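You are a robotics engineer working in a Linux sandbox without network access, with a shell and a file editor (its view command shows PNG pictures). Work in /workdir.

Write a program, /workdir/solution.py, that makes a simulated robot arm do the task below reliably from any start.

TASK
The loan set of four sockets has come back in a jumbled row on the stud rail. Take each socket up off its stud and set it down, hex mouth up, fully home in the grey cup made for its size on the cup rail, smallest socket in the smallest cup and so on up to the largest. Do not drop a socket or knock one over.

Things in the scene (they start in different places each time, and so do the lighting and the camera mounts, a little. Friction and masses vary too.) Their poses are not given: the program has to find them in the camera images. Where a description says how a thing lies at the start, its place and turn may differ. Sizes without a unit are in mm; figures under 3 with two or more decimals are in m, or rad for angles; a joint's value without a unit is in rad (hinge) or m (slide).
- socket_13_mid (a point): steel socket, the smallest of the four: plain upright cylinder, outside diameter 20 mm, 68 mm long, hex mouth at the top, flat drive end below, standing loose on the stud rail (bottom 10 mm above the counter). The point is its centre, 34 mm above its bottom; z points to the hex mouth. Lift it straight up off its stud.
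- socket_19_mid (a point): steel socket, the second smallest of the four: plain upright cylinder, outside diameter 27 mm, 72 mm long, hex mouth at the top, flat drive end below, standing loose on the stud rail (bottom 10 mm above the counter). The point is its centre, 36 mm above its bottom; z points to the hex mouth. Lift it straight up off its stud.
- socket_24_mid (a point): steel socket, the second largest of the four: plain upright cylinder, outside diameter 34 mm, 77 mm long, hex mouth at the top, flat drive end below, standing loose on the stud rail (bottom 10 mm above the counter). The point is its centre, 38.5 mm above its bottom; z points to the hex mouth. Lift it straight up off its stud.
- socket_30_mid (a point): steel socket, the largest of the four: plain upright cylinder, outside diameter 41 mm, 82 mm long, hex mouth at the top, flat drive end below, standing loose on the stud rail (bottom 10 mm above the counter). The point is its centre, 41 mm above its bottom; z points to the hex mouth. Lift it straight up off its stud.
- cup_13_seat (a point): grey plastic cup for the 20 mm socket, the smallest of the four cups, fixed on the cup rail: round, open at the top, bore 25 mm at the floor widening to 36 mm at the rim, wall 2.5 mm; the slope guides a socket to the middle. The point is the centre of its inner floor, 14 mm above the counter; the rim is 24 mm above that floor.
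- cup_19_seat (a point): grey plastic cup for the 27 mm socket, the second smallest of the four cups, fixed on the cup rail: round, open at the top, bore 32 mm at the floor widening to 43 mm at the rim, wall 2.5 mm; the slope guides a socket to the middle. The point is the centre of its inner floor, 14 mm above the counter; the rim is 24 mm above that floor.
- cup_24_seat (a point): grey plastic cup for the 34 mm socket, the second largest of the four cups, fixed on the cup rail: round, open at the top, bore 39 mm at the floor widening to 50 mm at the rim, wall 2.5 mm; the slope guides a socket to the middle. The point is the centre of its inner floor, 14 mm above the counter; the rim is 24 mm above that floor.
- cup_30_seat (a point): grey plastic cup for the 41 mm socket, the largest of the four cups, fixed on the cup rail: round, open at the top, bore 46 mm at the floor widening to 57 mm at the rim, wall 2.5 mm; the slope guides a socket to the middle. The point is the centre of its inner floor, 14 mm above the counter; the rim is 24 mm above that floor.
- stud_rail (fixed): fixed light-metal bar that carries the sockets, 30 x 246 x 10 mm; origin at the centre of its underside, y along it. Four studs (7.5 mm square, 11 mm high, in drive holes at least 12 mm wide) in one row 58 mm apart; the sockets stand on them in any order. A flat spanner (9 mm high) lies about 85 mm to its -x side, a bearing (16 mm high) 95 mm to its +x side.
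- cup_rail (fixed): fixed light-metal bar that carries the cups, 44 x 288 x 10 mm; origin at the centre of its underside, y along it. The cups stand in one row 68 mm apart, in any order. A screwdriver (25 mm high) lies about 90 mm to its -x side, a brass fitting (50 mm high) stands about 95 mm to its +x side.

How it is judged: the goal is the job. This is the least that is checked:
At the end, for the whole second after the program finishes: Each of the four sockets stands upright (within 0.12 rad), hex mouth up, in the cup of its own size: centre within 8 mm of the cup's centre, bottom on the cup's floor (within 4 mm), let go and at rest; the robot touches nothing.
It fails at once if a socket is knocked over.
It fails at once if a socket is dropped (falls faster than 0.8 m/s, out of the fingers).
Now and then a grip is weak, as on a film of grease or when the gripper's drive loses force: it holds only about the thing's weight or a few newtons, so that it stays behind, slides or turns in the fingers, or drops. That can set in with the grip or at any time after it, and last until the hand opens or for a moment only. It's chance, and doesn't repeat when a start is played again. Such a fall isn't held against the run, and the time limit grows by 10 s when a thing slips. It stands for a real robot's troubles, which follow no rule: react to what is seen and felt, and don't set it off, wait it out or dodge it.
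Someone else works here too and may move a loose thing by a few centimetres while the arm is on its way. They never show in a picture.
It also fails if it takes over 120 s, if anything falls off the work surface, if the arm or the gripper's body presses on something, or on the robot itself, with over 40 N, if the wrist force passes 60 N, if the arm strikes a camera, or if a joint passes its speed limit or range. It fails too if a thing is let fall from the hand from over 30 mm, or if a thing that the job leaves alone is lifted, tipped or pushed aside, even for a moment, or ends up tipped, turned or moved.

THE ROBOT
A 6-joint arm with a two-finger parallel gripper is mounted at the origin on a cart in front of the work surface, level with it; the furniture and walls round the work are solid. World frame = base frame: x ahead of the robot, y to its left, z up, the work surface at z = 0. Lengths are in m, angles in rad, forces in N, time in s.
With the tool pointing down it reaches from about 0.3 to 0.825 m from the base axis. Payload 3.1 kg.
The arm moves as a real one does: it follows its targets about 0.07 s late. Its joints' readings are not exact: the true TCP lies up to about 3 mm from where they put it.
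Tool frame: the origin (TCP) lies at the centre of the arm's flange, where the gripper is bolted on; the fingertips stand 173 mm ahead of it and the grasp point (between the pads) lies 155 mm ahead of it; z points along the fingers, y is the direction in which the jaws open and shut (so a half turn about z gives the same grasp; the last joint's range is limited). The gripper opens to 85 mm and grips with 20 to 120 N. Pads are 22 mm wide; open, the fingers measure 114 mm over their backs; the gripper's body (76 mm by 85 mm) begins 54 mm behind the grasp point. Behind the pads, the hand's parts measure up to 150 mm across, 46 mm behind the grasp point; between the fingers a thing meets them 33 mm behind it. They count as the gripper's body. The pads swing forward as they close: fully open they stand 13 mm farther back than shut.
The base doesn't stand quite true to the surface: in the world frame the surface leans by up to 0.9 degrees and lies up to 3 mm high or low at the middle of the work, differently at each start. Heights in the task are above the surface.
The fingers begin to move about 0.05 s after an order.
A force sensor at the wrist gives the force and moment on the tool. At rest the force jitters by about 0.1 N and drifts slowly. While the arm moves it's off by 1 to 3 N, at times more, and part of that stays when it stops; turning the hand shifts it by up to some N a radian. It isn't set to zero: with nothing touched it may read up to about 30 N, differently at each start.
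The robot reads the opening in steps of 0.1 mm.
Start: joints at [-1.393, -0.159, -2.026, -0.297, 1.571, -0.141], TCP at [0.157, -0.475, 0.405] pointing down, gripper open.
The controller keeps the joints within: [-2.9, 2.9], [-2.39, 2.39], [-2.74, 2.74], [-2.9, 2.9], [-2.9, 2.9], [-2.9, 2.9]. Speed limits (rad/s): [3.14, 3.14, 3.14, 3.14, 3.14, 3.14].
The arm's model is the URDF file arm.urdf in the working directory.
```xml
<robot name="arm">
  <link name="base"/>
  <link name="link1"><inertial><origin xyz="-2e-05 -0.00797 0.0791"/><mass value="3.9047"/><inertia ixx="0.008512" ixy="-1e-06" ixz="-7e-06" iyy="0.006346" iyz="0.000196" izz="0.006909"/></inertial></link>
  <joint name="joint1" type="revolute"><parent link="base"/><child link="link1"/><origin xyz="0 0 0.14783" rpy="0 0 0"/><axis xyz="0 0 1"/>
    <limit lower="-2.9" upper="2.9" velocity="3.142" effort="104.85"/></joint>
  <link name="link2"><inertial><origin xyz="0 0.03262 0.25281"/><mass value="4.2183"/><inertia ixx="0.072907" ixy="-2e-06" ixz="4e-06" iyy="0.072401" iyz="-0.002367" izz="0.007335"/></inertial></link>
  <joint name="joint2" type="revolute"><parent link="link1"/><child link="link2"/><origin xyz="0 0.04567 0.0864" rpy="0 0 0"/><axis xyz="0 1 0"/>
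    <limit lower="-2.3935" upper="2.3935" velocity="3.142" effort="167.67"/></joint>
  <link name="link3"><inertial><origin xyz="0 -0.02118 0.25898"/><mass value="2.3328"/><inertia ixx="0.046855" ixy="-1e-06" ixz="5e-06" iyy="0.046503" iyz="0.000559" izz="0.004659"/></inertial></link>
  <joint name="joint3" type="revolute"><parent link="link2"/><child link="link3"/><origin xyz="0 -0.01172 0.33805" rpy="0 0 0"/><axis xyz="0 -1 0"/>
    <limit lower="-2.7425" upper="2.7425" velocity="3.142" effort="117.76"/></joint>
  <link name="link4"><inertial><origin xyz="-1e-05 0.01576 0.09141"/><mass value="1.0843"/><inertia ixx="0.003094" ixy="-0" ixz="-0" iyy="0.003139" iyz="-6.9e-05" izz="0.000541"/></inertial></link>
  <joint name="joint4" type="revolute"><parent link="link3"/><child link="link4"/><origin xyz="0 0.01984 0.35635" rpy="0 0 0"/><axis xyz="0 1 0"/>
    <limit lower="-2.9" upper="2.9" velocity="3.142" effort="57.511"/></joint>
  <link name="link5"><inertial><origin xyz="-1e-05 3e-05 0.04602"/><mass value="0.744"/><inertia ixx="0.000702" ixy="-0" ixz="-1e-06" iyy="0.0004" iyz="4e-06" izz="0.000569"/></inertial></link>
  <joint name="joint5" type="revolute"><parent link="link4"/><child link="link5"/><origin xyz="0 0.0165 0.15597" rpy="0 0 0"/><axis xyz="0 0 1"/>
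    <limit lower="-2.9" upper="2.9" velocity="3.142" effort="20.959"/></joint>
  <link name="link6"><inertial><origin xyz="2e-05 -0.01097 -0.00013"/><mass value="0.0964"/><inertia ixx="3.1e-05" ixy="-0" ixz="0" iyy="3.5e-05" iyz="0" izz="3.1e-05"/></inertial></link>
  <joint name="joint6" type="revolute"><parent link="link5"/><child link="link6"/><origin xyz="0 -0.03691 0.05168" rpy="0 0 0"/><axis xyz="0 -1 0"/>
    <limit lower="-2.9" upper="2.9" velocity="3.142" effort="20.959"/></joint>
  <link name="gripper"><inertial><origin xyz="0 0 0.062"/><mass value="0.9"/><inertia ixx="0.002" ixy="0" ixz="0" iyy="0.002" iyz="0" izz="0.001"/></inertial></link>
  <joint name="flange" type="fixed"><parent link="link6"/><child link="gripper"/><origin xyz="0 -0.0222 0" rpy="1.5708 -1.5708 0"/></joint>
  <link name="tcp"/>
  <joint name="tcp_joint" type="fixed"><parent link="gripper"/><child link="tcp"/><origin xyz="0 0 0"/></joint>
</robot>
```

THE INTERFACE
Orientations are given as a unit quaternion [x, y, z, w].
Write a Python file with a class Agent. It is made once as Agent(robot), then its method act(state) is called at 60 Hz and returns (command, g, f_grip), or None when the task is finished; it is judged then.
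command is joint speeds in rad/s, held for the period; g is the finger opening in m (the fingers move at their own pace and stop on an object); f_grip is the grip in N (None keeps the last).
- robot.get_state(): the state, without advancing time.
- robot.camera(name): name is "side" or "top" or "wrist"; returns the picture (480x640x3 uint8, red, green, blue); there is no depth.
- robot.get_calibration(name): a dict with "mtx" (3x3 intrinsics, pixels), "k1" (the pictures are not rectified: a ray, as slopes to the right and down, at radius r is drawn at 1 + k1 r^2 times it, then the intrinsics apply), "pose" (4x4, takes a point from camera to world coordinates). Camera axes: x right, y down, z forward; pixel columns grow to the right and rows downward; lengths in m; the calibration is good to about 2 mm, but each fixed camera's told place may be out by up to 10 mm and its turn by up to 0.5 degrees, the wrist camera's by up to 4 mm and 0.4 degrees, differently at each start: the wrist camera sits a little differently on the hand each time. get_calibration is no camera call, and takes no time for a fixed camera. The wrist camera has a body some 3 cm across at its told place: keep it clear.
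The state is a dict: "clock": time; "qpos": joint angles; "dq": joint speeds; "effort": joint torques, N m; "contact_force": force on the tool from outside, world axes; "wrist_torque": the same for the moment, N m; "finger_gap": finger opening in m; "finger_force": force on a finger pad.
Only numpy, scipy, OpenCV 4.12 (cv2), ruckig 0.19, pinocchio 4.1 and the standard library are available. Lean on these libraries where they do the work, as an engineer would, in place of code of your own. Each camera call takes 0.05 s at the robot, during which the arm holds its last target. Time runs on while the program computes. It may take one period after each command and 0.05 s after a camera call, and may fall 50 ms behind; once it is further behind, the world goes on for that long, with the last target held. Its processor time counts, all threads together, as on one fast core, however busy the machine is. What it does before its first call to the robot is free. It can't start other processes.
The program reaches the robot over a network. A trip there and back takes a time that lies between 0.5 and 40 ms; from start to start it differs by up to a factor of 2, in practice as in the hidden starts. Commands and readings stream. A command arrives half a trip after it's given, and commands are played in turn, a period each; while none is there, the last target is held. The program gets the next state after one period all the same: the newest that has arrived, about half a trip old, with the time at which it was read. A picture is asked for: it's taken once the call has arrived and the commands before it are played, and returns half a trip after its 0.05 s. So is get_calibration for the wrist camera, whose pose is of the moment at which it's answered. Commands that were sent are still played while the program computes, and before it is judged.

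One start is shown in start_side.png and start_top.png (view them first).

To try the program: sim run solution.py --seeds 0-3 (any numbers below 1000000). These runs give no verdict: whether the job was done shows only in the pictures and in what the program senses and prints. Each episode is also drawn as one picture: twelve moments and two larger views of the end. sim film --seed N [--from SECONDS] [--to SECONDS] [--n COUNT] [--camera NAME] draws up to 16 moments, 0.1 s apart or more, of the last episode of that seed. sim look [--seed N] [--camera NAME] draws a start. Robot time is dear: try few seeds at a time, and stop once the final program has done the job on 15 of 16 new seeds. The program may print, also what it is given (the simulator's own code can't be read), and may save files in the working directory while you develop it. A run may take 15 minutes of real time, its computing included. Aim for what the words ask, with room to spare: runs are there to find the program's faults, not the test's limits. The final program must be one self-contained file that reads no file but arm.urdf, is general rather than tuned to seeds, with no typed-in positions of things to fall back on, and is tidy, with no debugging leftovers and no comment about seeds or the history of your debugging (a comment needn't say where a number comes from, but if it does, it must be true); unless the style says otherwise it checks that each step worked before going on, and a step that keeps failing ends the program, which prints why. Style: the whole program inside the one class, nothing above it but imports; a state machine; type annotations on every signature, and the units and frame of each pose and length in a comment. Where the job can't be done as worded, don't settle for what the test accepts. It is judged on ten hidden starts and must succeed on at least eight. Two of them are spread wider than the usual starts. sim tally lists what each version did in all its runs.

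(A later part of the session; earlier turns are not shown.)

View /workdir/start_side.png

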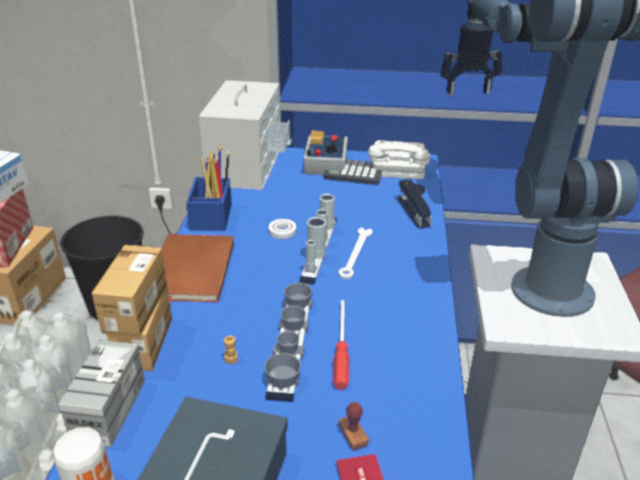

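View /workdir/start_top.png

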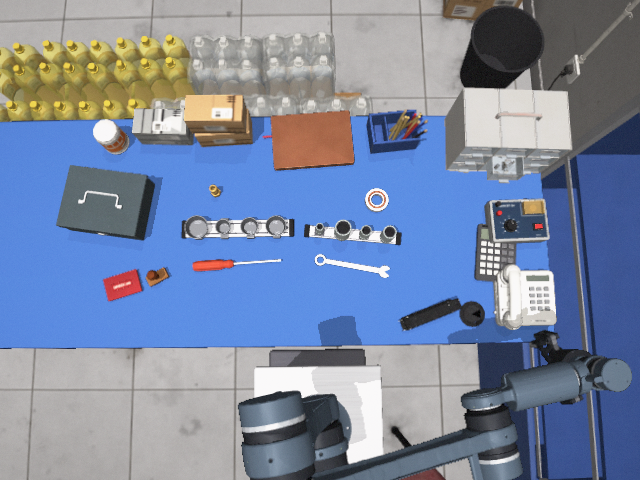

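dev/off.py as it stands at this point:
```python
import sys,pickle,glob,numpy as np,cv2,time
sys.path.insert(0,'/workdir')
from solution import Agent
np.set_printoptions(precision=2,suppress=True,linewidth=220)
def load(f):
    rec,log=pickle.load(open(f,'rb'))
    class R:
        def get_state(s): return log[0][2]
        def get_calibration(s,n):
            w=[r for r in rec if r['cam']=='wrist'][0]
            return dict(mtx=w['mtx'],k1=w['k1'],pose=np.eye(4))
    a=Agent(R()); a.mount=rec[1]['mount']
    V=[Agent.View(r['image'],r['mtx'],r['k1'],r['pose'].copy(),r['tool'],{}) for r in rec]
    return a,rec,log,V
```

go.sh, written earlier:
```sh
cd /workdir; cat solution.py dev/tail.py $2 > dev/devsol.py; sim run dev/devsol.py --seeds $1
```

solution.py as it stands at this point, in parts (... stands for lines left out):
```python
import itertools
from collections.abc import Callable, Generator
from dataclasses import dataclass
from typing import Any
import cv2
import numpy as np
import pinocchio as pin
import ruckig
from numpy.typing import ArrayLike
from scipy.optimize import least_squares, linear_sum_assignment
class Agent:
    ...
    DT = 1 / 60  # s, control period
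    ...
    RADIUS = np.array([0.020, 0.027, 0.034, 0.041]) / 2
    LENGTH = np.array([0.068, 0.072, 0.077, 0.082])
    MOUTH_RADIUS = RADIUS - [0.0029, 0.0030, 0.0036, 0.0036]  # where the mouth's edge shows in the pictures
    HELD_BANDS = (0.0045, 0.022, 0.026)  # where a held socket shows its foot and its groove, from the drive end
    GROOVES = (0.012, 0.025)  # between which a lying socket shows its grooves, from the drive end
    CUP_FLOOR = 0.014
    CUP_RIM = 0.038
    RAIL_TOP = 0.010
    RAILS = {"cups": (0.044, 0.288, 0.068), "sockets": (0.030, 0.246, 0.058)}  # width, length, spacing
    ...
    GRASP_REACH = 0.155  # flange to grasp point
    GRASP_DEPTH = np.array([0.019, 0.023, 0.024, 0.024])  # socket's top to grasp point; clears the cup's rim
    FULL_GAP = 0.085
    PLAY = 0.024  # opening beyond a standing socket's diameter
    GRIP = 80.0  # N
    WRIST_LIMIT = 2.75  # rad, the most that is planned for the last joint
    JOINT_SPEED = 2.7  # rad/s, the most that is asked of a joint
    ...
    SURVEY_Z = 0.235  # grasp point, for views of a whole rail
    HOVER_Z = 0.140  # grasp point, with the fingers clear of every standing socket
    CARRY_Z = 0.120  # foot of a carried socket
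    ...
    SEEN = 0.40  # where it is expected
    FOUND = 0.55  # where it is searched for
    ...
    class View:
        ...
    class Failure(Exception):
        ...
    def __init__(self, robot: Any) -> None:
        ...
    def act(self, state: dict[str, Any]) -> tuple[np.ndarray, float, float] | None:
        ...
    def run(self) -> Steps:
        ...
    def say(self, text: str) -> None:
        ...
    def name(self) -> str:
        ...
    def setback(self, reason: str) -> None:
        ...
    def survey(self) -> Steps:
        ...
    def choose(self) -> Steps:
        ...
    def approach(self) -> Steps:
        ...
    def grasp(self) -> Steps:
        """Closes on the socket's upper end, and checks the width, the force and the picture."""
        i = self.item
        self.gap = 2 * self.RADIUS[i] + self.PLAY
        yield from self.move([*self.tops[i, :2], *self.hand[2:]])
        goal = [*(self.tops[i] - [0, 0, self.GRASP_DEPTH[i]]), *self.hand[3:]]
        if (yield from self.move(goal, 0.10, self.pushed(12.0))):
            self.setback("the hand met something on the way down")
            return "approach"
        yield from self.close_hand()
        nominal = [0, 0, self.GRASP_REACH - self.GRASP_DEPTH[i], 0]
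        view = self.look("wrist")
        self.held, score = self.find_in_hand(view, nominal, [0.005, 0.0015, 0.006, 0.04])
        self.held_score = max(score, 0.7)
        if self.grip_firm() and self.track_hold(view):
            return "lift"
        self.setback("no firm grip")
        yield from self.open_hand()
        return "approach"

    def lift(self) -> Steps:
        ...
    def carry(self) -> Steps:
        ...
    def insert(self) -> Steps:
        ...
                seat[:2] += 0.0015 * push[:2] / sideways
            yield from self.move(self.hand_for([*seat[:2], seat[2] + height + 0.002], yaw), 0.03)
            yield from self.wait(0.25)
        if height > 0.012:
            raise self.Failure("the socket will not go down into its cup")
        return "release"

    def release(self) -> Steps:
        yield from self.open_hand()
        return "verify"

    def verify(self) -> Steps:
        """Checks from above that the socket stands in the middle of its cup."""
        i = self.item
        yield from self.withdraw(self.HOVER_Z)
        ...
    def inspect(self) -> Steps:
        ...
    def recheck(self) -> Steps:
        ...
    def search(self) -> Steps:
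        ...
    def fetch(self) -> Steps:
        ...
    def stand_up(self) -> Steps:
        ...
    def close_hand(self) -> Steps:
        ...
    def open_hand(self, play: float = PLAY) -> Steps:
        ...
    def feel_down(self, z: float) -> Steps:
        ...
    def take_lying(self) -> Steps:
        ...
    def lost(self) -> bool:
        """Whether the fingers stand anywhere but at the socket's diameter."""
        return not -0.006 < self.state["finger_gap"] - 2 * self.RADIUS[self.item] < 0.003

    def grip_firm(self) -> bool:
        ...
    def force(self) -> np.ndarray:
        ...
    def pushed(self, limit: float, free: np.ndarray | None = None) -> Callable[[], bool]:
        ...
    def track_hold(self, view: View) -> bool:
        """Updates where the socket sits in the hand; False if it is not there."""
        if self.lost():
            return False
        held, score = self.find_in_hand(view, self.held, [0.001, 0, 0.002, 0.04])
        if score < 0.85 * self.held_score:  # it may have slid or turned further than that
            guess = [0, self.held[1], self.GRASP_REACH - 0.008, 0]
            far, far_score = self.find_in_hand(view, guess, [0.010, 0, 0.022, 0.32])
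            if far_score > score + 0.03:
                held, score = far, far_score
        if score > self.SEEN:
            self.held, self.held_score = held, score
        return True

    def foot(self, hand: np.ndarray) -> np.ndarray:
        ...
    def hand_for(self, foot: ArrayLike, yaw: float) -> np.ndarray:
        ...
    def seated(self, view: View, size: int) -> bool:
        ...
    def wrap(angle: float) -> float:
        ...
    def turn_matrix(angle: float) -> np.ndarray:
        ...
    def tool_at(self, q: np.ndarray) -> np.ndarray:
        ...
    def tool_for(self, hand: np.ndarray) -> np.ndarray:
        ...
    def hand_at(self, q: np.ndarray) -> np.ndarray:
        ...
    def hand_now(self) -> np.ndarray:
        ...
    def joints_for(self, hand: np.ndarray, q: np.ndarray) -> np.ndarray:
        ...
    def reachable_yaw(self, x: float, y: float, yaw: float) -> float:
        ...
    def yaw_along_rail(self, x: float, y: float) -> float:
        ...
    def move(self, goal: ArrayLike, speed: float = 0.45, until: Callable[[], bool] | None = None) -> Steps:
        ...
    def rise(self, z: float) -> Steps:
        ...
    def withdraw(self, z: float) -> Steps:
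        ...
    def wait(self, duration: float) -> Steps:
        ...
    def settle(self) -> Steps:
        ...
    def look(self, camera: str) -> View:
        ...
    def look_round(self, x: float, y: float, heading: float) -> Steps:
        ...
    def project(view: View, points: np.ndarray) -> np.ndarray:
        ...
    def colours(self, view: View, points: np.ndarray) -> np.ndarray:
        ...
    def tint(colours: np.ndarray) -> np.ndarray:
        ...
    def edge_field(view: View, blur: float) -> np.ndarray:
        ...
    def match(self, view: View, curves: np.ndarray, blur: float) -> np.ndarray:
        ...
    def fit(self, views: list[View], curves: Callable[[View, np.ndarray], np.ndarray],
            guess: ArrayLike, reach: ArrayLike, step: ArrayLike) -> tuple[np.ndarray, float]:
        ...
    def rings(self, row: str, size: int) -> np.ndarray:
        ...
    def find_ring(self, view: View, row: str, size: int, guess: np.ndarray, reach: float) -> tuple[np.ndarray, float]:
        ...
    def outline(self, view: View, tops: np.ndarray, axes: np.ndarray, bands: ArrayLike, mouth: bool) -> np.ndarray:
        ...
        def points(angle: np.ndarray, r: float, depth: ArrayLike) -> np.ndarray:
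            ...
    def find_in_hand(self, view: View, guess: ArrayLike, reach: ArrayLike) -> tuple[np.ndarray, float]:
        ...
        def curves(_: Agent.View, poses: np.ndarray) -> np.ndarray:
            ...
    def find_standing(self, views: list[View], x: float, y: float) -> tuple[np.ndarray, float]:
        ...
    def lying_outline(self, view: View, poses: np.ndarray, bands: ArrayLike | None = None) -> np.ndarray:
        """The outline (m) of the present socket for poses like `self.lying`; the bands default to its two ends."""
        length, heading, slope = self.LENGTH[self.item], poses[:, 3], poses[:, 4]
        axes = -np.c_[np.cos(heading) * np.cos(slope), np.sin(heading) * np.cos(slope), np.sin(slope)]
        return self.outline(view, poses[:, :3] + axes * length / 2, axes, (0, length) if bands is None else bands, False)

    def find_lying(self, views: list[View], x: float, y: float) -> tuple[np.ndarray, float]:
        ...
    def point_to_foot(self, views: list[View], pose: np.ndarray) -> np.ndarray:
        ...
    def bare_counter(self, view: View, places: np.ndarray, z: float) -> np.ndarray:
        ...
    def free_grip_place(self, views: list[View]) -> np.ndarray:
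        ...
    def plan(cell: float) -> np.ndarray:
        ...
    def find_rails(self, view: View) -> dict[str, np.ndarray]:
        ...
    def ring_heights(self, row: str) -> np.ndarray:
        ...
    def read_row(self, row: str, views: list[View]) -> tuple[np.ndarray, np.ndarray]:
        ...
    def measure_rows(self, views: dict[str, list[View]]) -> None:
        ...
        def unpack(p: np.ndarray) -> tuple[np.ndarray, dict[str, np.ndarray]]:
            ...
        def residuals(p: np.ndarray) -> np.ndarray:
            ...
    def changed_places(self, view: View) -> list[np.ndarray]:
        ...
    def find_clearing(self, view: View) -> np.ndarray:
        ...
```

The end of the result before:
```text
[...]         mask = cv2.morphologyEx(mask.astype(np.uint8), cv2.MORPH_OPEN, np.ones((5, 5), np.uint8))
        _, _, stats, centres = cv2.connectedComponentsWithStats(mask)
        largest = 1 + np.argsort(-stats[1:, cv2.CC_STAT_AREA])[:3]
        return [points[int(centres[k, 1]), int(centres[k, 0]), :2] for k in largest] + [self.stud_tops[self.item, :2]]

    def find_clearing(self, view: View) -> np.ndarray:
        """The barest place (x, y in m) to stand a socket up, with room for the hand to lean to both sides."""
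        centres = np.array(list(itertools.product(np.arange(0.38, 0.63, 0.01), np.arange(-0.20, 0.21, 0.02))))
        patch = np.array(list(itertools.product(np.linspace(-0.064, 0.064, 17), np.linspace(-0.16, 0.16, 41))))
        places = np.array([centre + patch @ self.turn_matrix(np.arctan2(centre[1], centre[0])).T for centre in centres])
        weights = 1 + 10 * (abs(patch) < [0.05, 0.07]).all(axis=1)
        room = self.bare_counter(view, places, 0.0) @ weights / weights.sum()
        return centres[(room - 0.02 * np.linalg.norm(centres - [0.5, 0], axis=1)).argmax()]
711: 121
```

```bash
cd /workdir; python - <<'E'
s=open('solution.py').read()
def rep(a,b):
    global s
    assert s.count(a)==1,(s.count(a),a); s=s.replace(a,b)
rep("not -0.006 < self.state","not -0.008 < self.state")
rep('''"""Closes on the socket's upper end, and checks the width, the force and the picture."""''','''"""Closes on the socket's upper end, checks the width and the force, and sees how it sits in the hand."""''')
rep("self.held_score = max(score, 0.7)\n","self.held_score = max(score, 0.7)  # so that a poor fit is followed by a wider search\n")
rep('''"""Updates where the socket sits in the hand; False if it is not there."""''','''"""Updates where the socket sits in the hand, if the picture shows it. False if the fingers have lost it."""''')
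rep('''        return self.outline(view, poses[:, :3] + axes * length / 2, axes, (0, length) if bands is None else bands, False)''','''        tops = poses[:, :3] + axes * length / 2
        return self.outline(view, tops, axes, (0, length) if bands is None else bands, False)''')
rep('''    def release(self) -> Steps:
''','''    def release(self) -> Steps:
        """Opens the fingers just enough to clear the socket."""
''')
open('solution.py','w').write(s)
E
sed -n 318,560p solution.py
cat > dev/stay.py <<'E'

Rec = Agent
class Agent(Rec):
    hit=None
    def act(s, st):
        r=super().act(st)
        if r is None: return r
        if s.hit is None: s.hit={}
        if s.nm=='lift':
            t0=s.hit.setdefault(s.item,st['clock'])
            if st['clock']<t0+(.25,.9)[s.item%2]: return r[0], 2*s.RADIUS[s.item]+.001, r[2]
        return r
E
sh dev/go.sh 50 dev/stay.py
```

```text
            if max(standing, lying) > self.FOUND:
                self.tops[self.item] = top
                return "approach" if standing > lying else "fetch"
        raise self.Failure("the socket is not found, neither upright nor on its side")

    def fetch(self) -> Steps:
        """Moves a lying socket to the clearing, and lays it there across the arm's line."""
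        x, y = self.free_grip_place(self.close_views)
        yaw = self.wrap(self.lying[3])
        if self.reachable_yaw(x, y, yaw) != yaw:
            yaw = self.wrap(yaw + np.pi)
        yield from self.move([x, y, self.HOVER_Z, yaw, 0])
        if not (yield from self.take_lying()):
            raise self.Failure("the fingers cannot get round the socket where it lies")
        low = self.counter_z + self.RADIUS[self.item] + self.hand[2] - self.lying[2]  # m, hand when it is laid down
        turn = np.arctan2(self.clearing[1], self.clearing[0]) + np.copysign(np.pi / 2, yaw) - yaw
        over = self.clearing + self.turn_matrix(turn) @ ([x, y] - self.lying[:2])
        self.lying = np.array([*self.clearing, self.counter_z + self.RADIUS[self.item], self.lying[3] + turn, 0])
        yield from self.rise(self.HOVER_Z)
        if (yield from self.move([*over, self.HOVER_Z, yaw + turn, 0], 0.35, self.lost)):
            self.setback("lost on the way to the clearing")
            return "search"
        yield from self.move([*over, low + 0.015, yaw + turn, 0], 0.25)
        yield from self.feel_down(low)
        yield from self.open_hand()
        return "stand_up"

    def stand_up(self) -> Steps:
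        """Takes the lying socket at a slant near its mouth, and turns it a quarter turn onto its foot."""
        radius, length = self.RADIUS[self.item], self.LENGTH[self.item]
        yield from self.withdraw(self.HOVER_Z)
        yield from self.wait(0.2)
        views = [self.look("wrist")]
        pose, score = self.fit(views, self.lying_outline, self.lying,
                               [0.030, 0.030, 0, 0.3, 0], [0.002, 0.002, 0, 0.1, 0])
        self.lying = self.point_to_foot(views, pose)
        if score < self.SEEN:
            self.setback("not lying as it was laid")
            return "search"
        yaw = self.wrap(self.lying[3])
        along = self.turn_matrix(yaw)[:, 0]
        foot_reach = length - 0.022  # m, from the grasp point to the drive end
        grip = self.lying[:2] - (foot_reach - length / 2) * along
        yield from self.move([*grip, self.HOVER_Z, yaw, 0])
        yield from self.move([*grip, self.lying[2] + 0.035, yaw, np.pi / 4], 0.25)
        if not (yield from self.take_lying()):
            self.setback("no hold on it at a slant")
            return "stand_up"
        counter = self.hand[2] - 0.022  # m, as felt by the fingertips
        over = grip + (0.022 - radius) * along  # the quarter turn swings the socket's axis back to `grip`
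        self.tops[self.item] = [*grip, counter + length]
        yield from self.rise(0.10)
        if (yield from self.move([*over, 0.10, yaw, -np.pi / 4], until=self.lost)):
            self.setback("lost while being turned upright")
            return "search"
        yield from self.move([*over, counter + foot_reach + 0.015, yaw, -np.pi / 4], 0.25)
        yield from self.feel_down(counter + foot_reach + 0.002)
        yield from self.open_hand()
        return "approach"

    # ------------------------------------------------------------------ hand and held socket

    def close_hand(self) -> Steps:
        yield from self.settle()
        self.gap = 0.0
        yield from self.wait(0.6)

    def open_hand(self, play: float = PLAY) -> Steps:
        """Opens the fingers to `play` (m) more than the socket's diameter."""
        self.gap = 2 * self.RADIUS[self.item] + play
        for _ in range(60):
            if self.state["finger_gap"] > self.gap - 0.002:
                return
            yield np.zeros(6)
        raise self.Failure("the hand does not open")

    def feel_down(self, z: float) -> Steps:
        """Lowers the hand ever more slowly until it touches, which should be at about the height z (m)."""
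        yield from self.wait(0.2)
        free = self.force()
        for height, speed in ((z + 0.030, 0.055), (z + 0.006, 0.025), (z - 0.012, 0.012)):
            if height < self.hand[2]:
                if (yield from self.move([*self.hand[:2], height, *self.hand[3:]], speed, self.pushed(5.0, free))):
                    break
        yield from self.wait(0.1)

    def take_lying(self) -> Steps:
        """Grips the lying socket below the hand, with the fingertips just off the counter. True if it holds."""
        radius, pitch = self.RADIUS[self.item], self.hand[4]
        tips = 0.016 * np.cos(pitch) + 0.011 * np.sin(pitch)  # m, how far the open pads reach below the grasp point
        swing = 0.12 * radius * np.cos(pitch)  # m, how much lower they come as they close
        self.gap = 2 * radius + 0.012
        yield from self.feel_down(self.lying[2] - radius + tips)
        yield from self.move([*self.hand[:2], self.hand_now()[2] + swing + 0.002, *self.hand[3:]], 0.03)
        while True:
            yield from self.close_hand()
            caught, firm = not self.lost(), self.grip_firm()
            if caught and firm:
                return True
            yield from self.open_hand(0.012)
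            if not caught:
                return False
            self.setback("no firm grip where it lies")

    def lost(self) -> bool:
        """Whether the fingers stand anywhere but at the socket's diameter."""
        return not -0.008 < self.state["finger_gap"] - 2 * self.RADIUS[self.item] < 0.003

    def grip_firm(self) -> bool:
        return self.state["finger_force"] > 0.75 * self.GRIP

    def force(self) -> np.ndarray:
        """Wrist force with its unknown offset, N, world axes."""
        return np.array(self.state["contact_force"])

    def pushed(self, limit: float, free: np.ndarray | None = None) -> Callable[[], bool]:
        """A test for a wrist force (N) that differs by `limit` from a free reading (by default, the present one)."""
        free = self.force() if free is None else free
        return lambda: np.linalg.norm(self.force() - free) > limit

    def track_hold(self, view: View) -> bool:
        """Updates where the socket sits in the hand, if the picture shows it. False if the fingers have lost it."""
        if self.lost():
            return False
        held, score = self.find_in_hand(view, self.held, [0.001, 0, 0.002, 0.04])
        if score < 0.85 * self.held_score:  # it may have slid or turned further than that
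            guess = [0, self.held[1], self.GRASP_REACH - 0.008, 0]
            far, far_score = self.find_in_hand(view, guess, [0.010, 0, 0.022, 0.32])
            if far_score > score + 0.03:
                held, score = far, far_score
        if score > self.SEEN:
            self.held, self.held_score = held, score
        return True

    def foot(self, hand: np.ndarray) -> np.ndarray:
        """The held socket's foot (m) for a hand pose. The jaws centre it in y."""
        x, _, z, tilt = self.held
        length = self.LENGTH[self.item]
        return (self.tool_for(hand) @ [x - length * np.sin(tilt), 0, z + length * np.cos(tilt), 1])[:3]

    def hand_for(self, foot: ArrayLike, yaw: float) -> np.ndarray:
        """The hand pose that holds the socket upright with its foot at a point (m)."""
        hand = np.array([0, 0, 0, yaw, self.held[3]])
        hand[:3] = foot - self.foot(hand)
        return hand

    def seated(self, view: View, size: int) -> bool:
        """Whether a socket's mouth shows where it would if upright on its cup's floor; notes where it shows."""
        home = self.rims[size] + [0, 0, self.CUP_FLOOR - self.CUP_RIM + self.LENGTH[size]]
        top, score = self.find_ring(view, "sockets", size, home, 0.018)
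        self.tops[size] = top if score > self.SEEN else home
        return bool(score > self.SEEN and np.linalg.norm(top - home) < 0.0055)

    # ------------------------------------------------------------------ motion

    @staticmethod
    def wrap(angle: float) -> float:
        """The same angle (rad) within half a turn of zero."""
        return (angle + np.pi) % (2 * np.pi) - np.pi

    @staticmethod
    def turn_matrix(angle: float) -> np.ndarray:
        """The 2x2 rotation by an angle (rad) about the vertical."""
        return pin.rpy.rpyToMatrix(0, 0, angle)[:2, :2]

    def tool_at(self, q: np.ndarray) -> np.ndarray:
        """Tool to world (4x4, m) for joint angles q."""
        pin.framesForwardKinematics(self.model, self.data, q)
        return self.data.oMf[self.tcp].homogeneous.copy()

    def tool_for(self, hand: np.ndarray) -> np.ndarray:
        """Tool to world (4x4, m) for a hand pose."""
        tool = np.eye(4)
        tool[:3, :3] = pin.rpy.rpyToMatrix(np.pi, -hand[4], hand[3])
        tool[:3, 3] = hand[:3] - self.GRASP_REACH * tool[:3, 2]
        return tool

    def hand_at(self, q: np.ndarray) -> np.ndarray:
        """The hand pose for joint angles q."""
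        tool = self.tool_at(q)
        yaw = np.arctan2(tool[0, 1], -tool[1, 1])
        pitch = np.arctan2(tool[2, 0], -tool[2, 2])
        return np.array([*(tool[:3, 3] + self.GRASP_REACH * tool[:3, 2]), yaw, pitch])

    def hand_now(self) -> np.ndarray:
        """The hand pose as the joints read it."""
        return self.hand_at(np.array(self.state["qpos"]))

    def joints_for(self, hand: np.ndarray, q: np.ndarray) -> np.ndarray:
        """Joint angles near q for a hand pose."""
        goal = self.tool_for(hand)
        for _ in range(30):
            tool = self.tool_at(q)
            error = np.r_[goal[:3, 3] - tool[:3, 3], pin.log3(goal[:3, :3] @ tool[:3, :3].T)]
            if np.abs(error).max() < 1e-6 and (np.abs(q) < self.model.upperPositionLimit - 0.03).all():
                return q
            jacobian = pin.computeFrameJacobian(self.model, self.data, q, self.tcp, pin.LOCAL_WORLD_ALIGNED)
            q = q + jacobian.T @ np.linalg.solve(jacobian @ jacobian.T + 1e-6 * np.eye(6), error)
        raise self.Failure(f"hand pose {np.round(hand, 3)} is out of reach")

    def reachable_yaw(self, x: float, y: float, yaw: float) -> float:
        """The yaw closest to the one given that the last joint allows above (x, y)."""
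        first_joint = np.arctan2(y, x) - np.arcsin(0.0334 / np.hypot(x, y))  # m, the arm's side offset
        return float(np.clip(yaw, first_joint - self.WRIST_LIMIT, first_joint + self.WRIST_LIMIT))

    def yaw_along_rail(self, x: float, y: float) -> float:
        """The yaw above (x, y) at which the jaws open across the nearer rail, clear of its other sockets."""
        rail = min(self.rails.values(), key=lambda rail: np.hypot(rail[0] - x, rail[1] - y))
        return self.reachable_yaw(x, y, rail[2])

    def move(self, goal: ArrayLike, speed: float = 0.45, until: Callable[[], bool] | None = None) -> Steps:
        """Moves in a straight line to a hand pose (speed in m/s). Returns True if stopped by `until`."""
        planner, request, plan = ruckig.Ruckig(5, self.DT), ruckig.InputParameter(5), ruckig.OutputParameter(5)
        request.current_position = list(self.hand)
        request.target_position = [float(value) for value in goal]
        request.max_velocity = [speed] * 3 + [1.9, 1.2]
        request.max_acceleration = [1.5, 1.5, 1.0, 7.0, 3.0]
        request.max_jerk = [12.0] * 3 + [50.0, 20.0]
        request.synchronization = ruckig.Synchronization.Phase
        stopped, result = False, ruckig.Result.Working
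        while result == ruckig.Result.Working:
            if not stopped and until is not None and until():
                stopped = True
                request.control_interface = ruckig.ControlInterface.Velocity
                request.max_acceleration = [2.5] * 3 + [7.0, 3.0]
                request.max_jerk = [60.0] * 3 + [100.0, 50.0]
            result = planner.update(request, plan)
            plan.pass_to_input(request)
            self.hand = np.array(plan.new_position)
            q = self.joints_for(self.hand, self.q_ref)
            step, self.q_ref = q - self.q_ref, q
            periods = 1 + int(np.abs(step).max() / (self.JOINT_SPEED * self.DT))
            for _ in range(periods):
                yield step / (periods * self.DT)
        return stopped

    def rise(self, z: float) -> Steps:
        """Takes the grasp point straight up to at least a height (m)."""
        if self.hand[2] < z:
            yield from self.move([*self.hand[:2], z, *self.hand[3:]])

    def withdraw(self, z: float) -> Steps:
        """Rises to at least a height (m), then points the fingers down and opens them wide."""
seed 50: ran (76.88 s, 1.2 s of it while the program computed)
  peaks (forces smoothed over 0.04 s; joint_speed as a share of its limit): {'wrist_N': 7.32, 'joint_speed': 0.7}
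  printed:
    tag 0921_20990
    [ 14.5 s] 41 mm socket: slipping at the lift
    [ 24.6 s] 41 mm socket: home in its cup
    [ 27.8 s] 27 mm socket: no firm grip
    [ 31.6 s] 27 mm socket: slipping at the lift
    [ 41.7 s] 27 mm socket: home in its cup
    [ 45.2 s] 20 mm socket: slipping at the lift
    [ 55.5 s] 20 mm socket: home in its cup
    [ 59.3 s] 34 mm socket: slipping at the lift
    [ 63.3 s] 34 mm socket: slipping at the lift
    [ 73.8 s] 34 mm socket: home in its cup
    [ 75.3 s] all four sockets stand in their cups
seed 50 drawn, picture: /workdir/pics/film_44_50.png
1 run
```

```bash
cd /workdir; cat > dev/fuzz.py <<'E'
from off import *
a,rec,log,V=load('data/r0921_20990.pk');a.joints_for=lambda h,q:q
rng=np.random.default_rng(0);bad=0
for n in range(40000):
    a.hand=np.array([.5,0,.1,1.5,0])+rng.normal(size=5)*.1
    d=rng.normal(size=5)*10.**rng.choice([-17,-16,-14,-12,-10,-8,-6,-4,-3,-2,-1],5)*(rng.random(5)<.7)
    g=a.hand+d;k=[rng.integers(0,25)];stop=rng.random()<.4
    def u(): k[0]-=1;return k[0]<0
    try:
        c=sum(1 for _ in a.move(g,rng.choice([.01,.035,.1,.45]),u if stop else None))
        if not stop and np.abs(a.hand-g).max()>1e-6: bad+=1;print('miss',d)
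    except Exception as e:
        bad+=1
        if bad<4:print(stop,list(d),str(e)[:200])
print(bad)
E
python dev/fuzz.py | tail
```

```text
0
```

```bash
cd /workdir; sim run solution.py --seeds 1000-1007 | grep -v 'printed\|: home in'
```

```text
seed 1000: ran (55.33 s, 0.82 s of it while the program computed)
  peaks (forces smoothed over 0.04 s; joint_speed as a share of its limit): {'wrist_N': 7.37, 'joint_speed': 0.72}
    [ 54.0 s] all four sockets stand in their cups
seed 1001: ran (57.9 s, 0.68 s of it while the program computed)
  peaks (forces smoothed over 0.04 s; joint_speed as a share of its limit): {'wrist_N': 8.11, 'joint_speed': 0.71}
    [ 34.5 s] 27 mm socket: no firm grip
    [ 56.5 s] all four sockets stand in their cups
seed 1002: ran (56.84 s, 0.85 s of it while the program computed)
  peaks (forces smoothed over 0.04 s; joint_speed as a share of its limit): {'wrist_N': 7.07, 'joint_speed': 0.8}
    [ 55.5 s] all four sockets stand in their cups
seed 1003: ran (56.43 s, 1.18 s of it while the program computed)
  peaks (forces smoothed over 0.04 s; joint_speed as a share of its limit): {'wrist_N': 7.7, 'joint_speed': 0.73}
    [ 55.1 s] all four sockets stand in their cups
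seed 1004: ran (56.28 s, 0.79 s of it while the program computed)
  peaks (forces smoothed over 0.04 s; joint_speed as a share of its limit): {'wrist_N': 8.61, 'joint_speed': 0.77}
    [ 54.9 s] all four sockets stand in their cups
seed 1005: ran (57.03 s, 1.1 s of it while the program computed)
  peaks (forces smoothed over 0.04 s; joint_speed as a share of its limit): {'wrist_N': 6.99, 'joint_speed': 0.71}
    [ 55.7 s] all four sockets stand in their cups
seed 1006: ran (59.24 s, 0.95 s of it while the program computed)
  peaks (forces smoothed over 0.04 s; joint_speed as a share of its limit): {'wrist_N': 8.02, 'joint_speed': 0.75}
    [ 45.8 s] 20 mm socket: no firm grip
    [ 57.9 s] all four sockets stand in their cups
seed 1007: ran (60.58 s, 1.03 s of it while the program computed)
  peaks (forces smoothed over 0.04 s; joint_speed as a share of its limit): {'wrist_N': 7.43, 'joint_speed': 0.75}
    [ 44.8 s] 27 mm socket: no firm grip
    [ 47.9 s] 27 mm socket: no firm grip
    [ 59.2 s] all four sockets stand in their cups
seed 1000 drawn, picture: /workdir/pics/film_52_1000.png
seed 1001 drawn, picture: /workdir/pics/film_52_1001.png
seed 1002 drawn, picture: /workdir/pics/film_52_1002.png
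seed 1003 drawn, picture: /workdir/pics/film_52_1003.png
seed 1004 drawn, picture: /workdir/pics/film_52_1004.png
seed 1005 drawn, picture: /workdir/pics/film_52_1005.png
seed 1006 drawn, picture: /workdir/pics/film_52_1006.png
seed 1007 drawn, picture: /workdir/pics/film_52_1007.png
8 run
```

```bash
cd /workdir; sim run solution.py --seeds 1008-1015 | grep -v 'printed\|: home in\|drawn'; python -c "
import cv2,numpy as np,glob
I=[cv2.imread(glob.glob(f'pics/film_*_{s}.png')[0])[675:] for s in range(1000,1016)]
T=[np.hstack([cv2.resize(i[:330,40:560],(260,165)),cv2.resize(i[120:320,720:1060],(280,165))]) for i in I]
W=[i[:300,60:540] for i in I]
cv2.imwrite('m.png',np.vstack([np.hstack(W[k:k+4]) for k in range(0,16,4)]))"; sim tally | tail -8
```

View /workdir/m.png

```text
seed 1008: ran (57.39 s, 1.17 s of it while the program computed)
  peaks (forces smoothed over 0.04 s; joint_speed as a share of its limit): {'wrist_N': 8.02, 'joint_speed': 0.75}
    [ 33.4 s] 34 mm socket: no firm grip
    [ 56.0 s] all four sockets stand in their cups
seed 1009: ran (58.22 s, 0.97 s of it while the program computed)
  peaks (forces smoothed over 0.04 s; joint_speed as a share of its limit): {'wrist_N': 7.72, 'joint_speed': 0.82}
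    [ 56.9 s] all four sockets stand in their cups
seed 1010: ran (57.53 s, 0.99 s of it while the program computed)
  peaks (forces smoothed over 0.04 s; joint_speed as a share of its limit): {'wrist_N': 7.86, 'joint_speed': 0.76}
    [ 33.9 s] 27 mm socket: no firm grip
    [ 56.2 s] all four sockets stand in their cups
seed 1011: ran (59.2 s, 1.05 s of it while the program computed)
  peaks (forces smoothed over 0.04 s; joint_speed as a share of its limit): {'wrist_N': 6.8, 'joint_speed': 0.81}
    [ 14.9 s] 41 mm socket: slipping at the lift
    [ 57.9 s] all four sockets stand in their cups
seed 1012: ran (57.27 s, 0.84 s of it while the program computed)
  peaks (forces smoothed over 0.04 s; joint_speed as a share of its limit): {'wrist_N': 6.64, 'joint_speed': 0.73}
    [ 55.9 s] all four sockets stand in their cups
seed 1013: ran (62.36 s, 1.01 s of it while the program computed)
  peaks (forces smoothed over 0.04 s; joint_speed as a share of its limit): {'wrist_N': 7.63, 'joint_speed': 0.72}
    [ 14.0 s] 41 mm socket: no firm grip
    [ 39.0 s] 27 mm socket: slipping at the lift
    [ 61.0 s] all four sockets stand in their cups
seed 1014: ran (54.71 s, 1.01 s of it while the program computed)
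  peaks (forces smoothed over 0.04 s; joint_speed as a share of its limit): {'wrist_N': 7.49, 'joint_speed': 0.75}
    [ 53.4 s] all four sockets stand in their cups
seed 1015: ran (60.51 s, 1.23 s of it while the program computed)
  peaks (forces smoothed over 0.04 s; joint_speed as a share of its limit): {'wrist_N': 15.13, 'joint_speed': 0.77}
    [ 47.3 s] 20 mm socket: lost on the way up
    [ 59.1 s] all four sockets stand in their cups
8 run
version 5, dev/devsol.py: 8 runs, on seeds 20-27; peak wrist force 8 N, highest fall 0 mm, largest shift of a thing to be left alone 0 mm
version 6, dev/devsol.py: 4 runs, on seeds 30-33; peak wrist force 8 N, highest fall 95 mm, largest shift of a thing to be left alone 5 mm
version 7, dev/devsol.py: 4 runs, on seeds 30-33; peak wrist force 57 N, highest fall 79 mm, largest shift of a thing to be left alone 144 mm
version 8, dev/devsol.py: 4 runs, on seeds 40-43; peak wrist force 30 N, highest fall 98 mm, largest shift of a thing to be left alone 0 mm
version 9, dev/devsol.py: 3 runs, on seeds 44-46; peak wrist force 17 N, highest fall 59 mm, largest shift of a thing to be left alone 0 mm
version 10, dev/devsol.py: 4 runs, on seeds 40-41,47-48; peak wrist force 28 N, highest fall 89 mm, largest shift of a thing to be left alone 0 mm
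version 11, dev/devsol.py: 1 runs, on seeds 50; peak wrist force 7 N, highest fall 0 mm, largest shift of a thing to be left alone 0 mm
version 12, solution.py as it stands: 16 runs, on seeds 1000-1015; peak wrist force 15 N, highest fall 0 mm, largest shift of a thing to be left alone 0 mm
```

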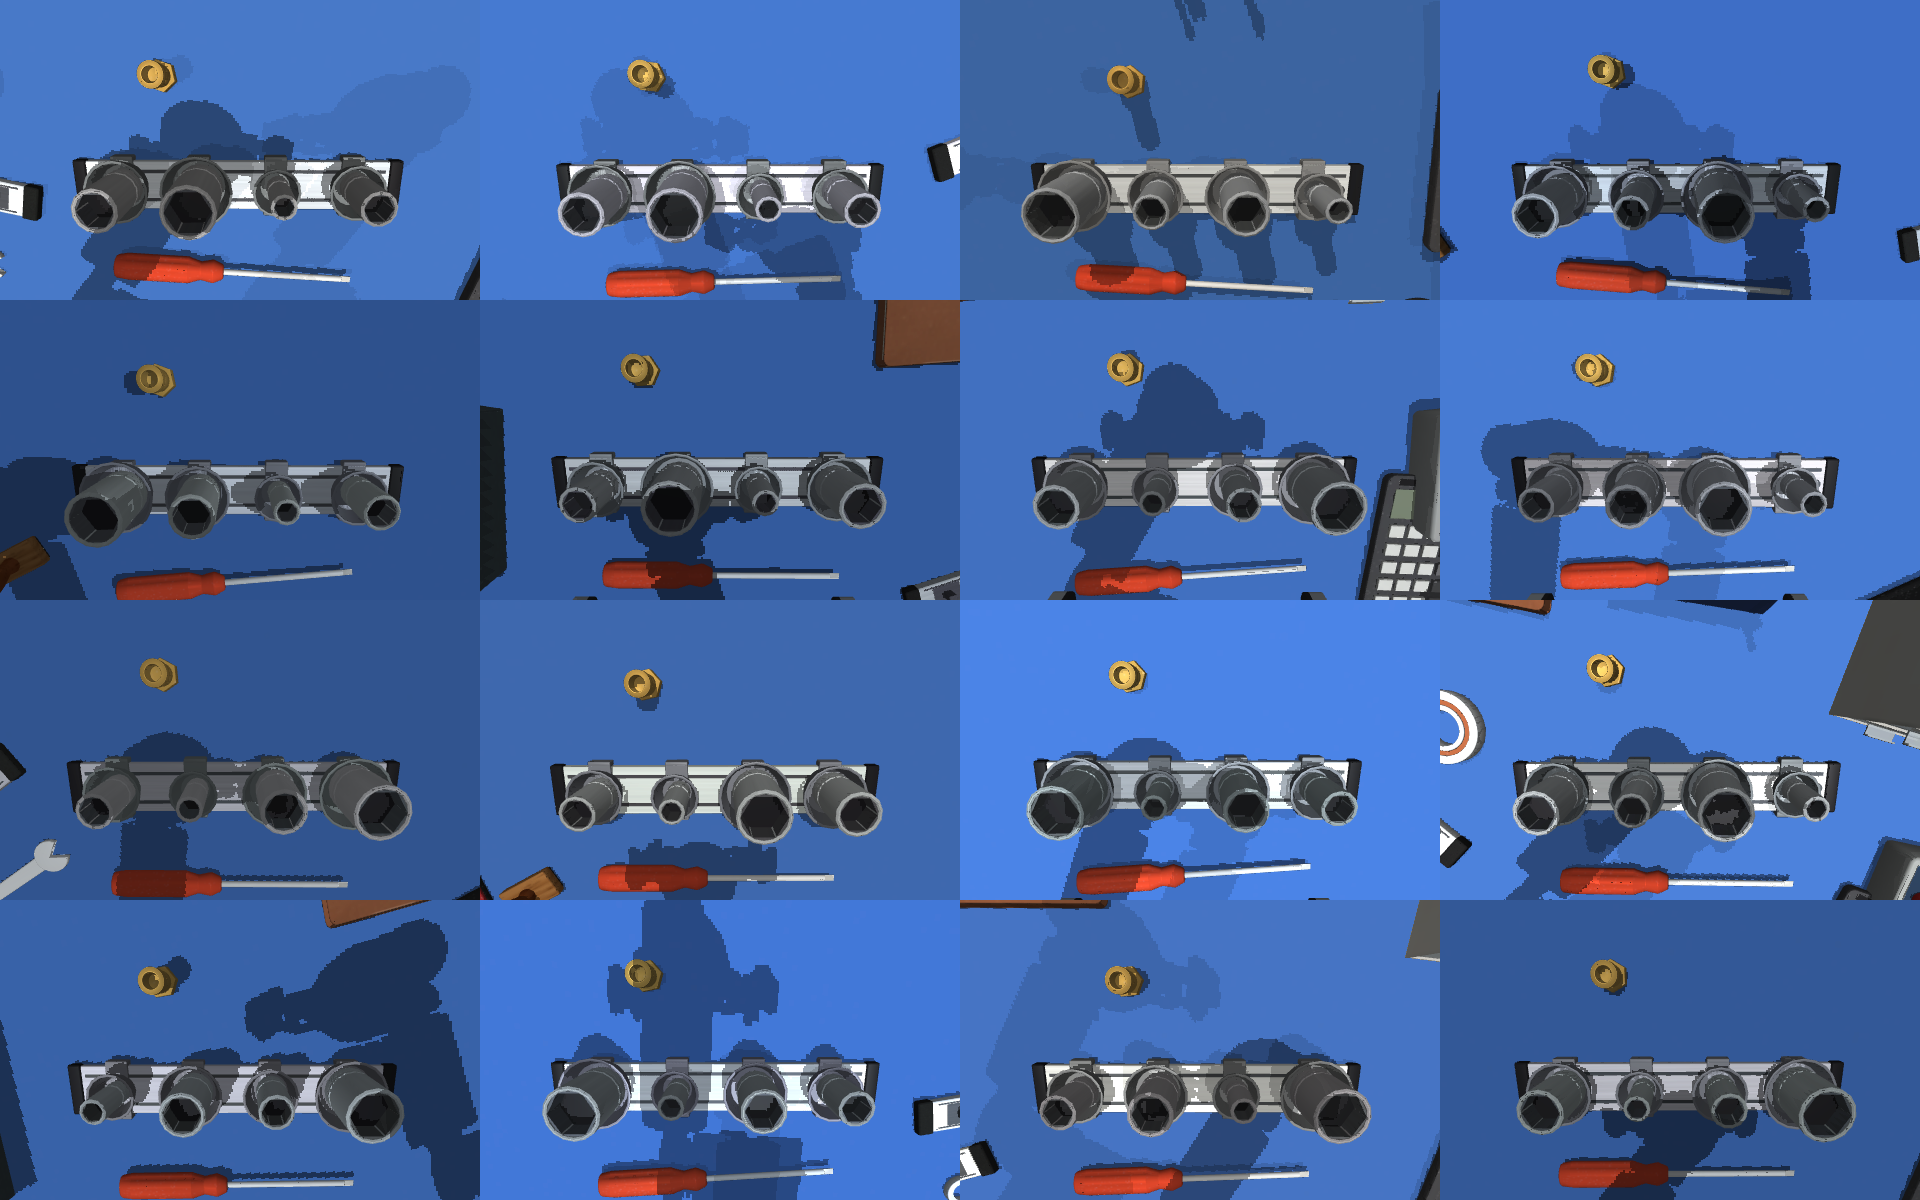

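```bash
cd /workdir; sim film --seed 1015 --from 46.2 --to 48.4 --n 12 --camera wrist; sim tally | head -6; grep -n "debug\|seed" solution.py; wc -l solution.py
```

```text
picture: /workdir/pics/part_1_1015.png
version 1, dev/probe.py: 2 runs, on seeds 1-2; peak wrist force 0 N, highest fall 0 mm, largest shift of a thing to be left alone 0 mm
version 2, dev/collect.py: 3 runs, on seeds 1-3; peak wrist force 3 N, highest fall 0 mm, largest shift of a thing to be left alone 0 mm
version 3, dev/devsol.py: 3 runs, on seeds 1-3; peak wrist force 8 N, highest fall 0 mm, largest shift of a thing to be left alone 0 mm
version 4, dev/devsol.py: 8 runs, on seeds 10-17; peak wrist force 11 N, highest fall 0 mm, largest shift of a thing to be left alone 0 mm
version 5, dev/devsol.py: 8 runs, on seeds 20-27; peak wrist force 8 N, highest fall 0 mm, largest shift of a thing to be left alone 0 mm
version 6, dev/devsol.py: 4 runs, on seeds 30-33; peak wrist force 8 N, highest fall 95 mm, largest shift of a thing to be left alone 5 mm
869 solution.py
```

View /workdir/pics/part_1_1015.png

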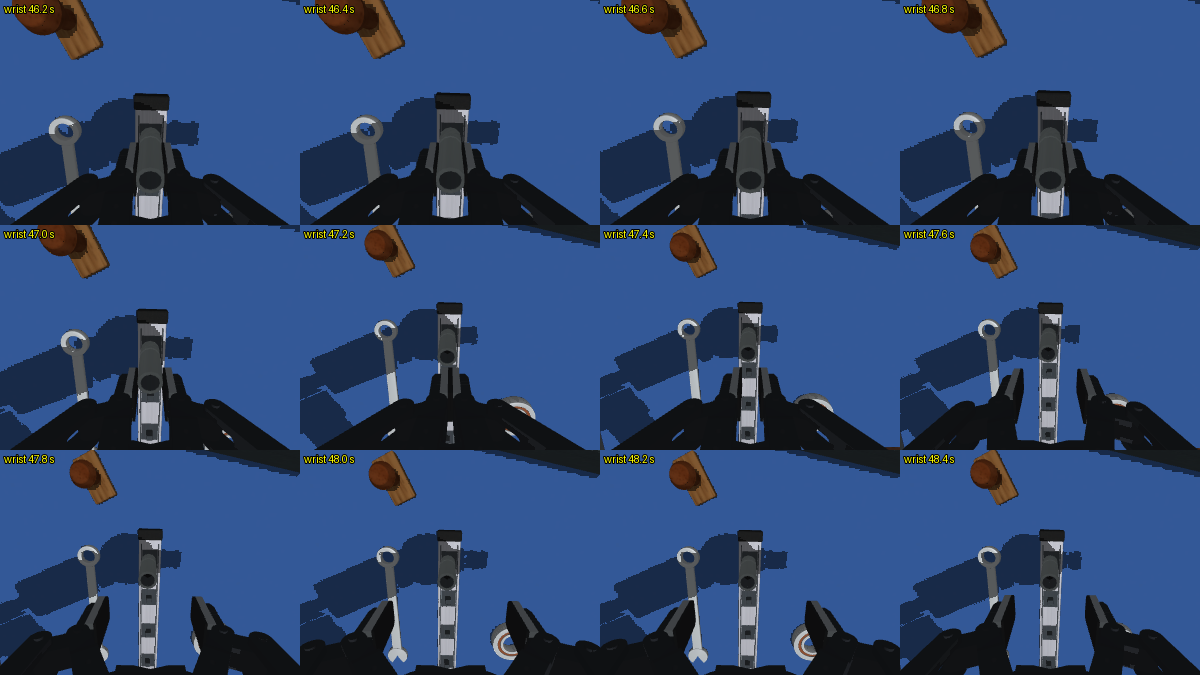

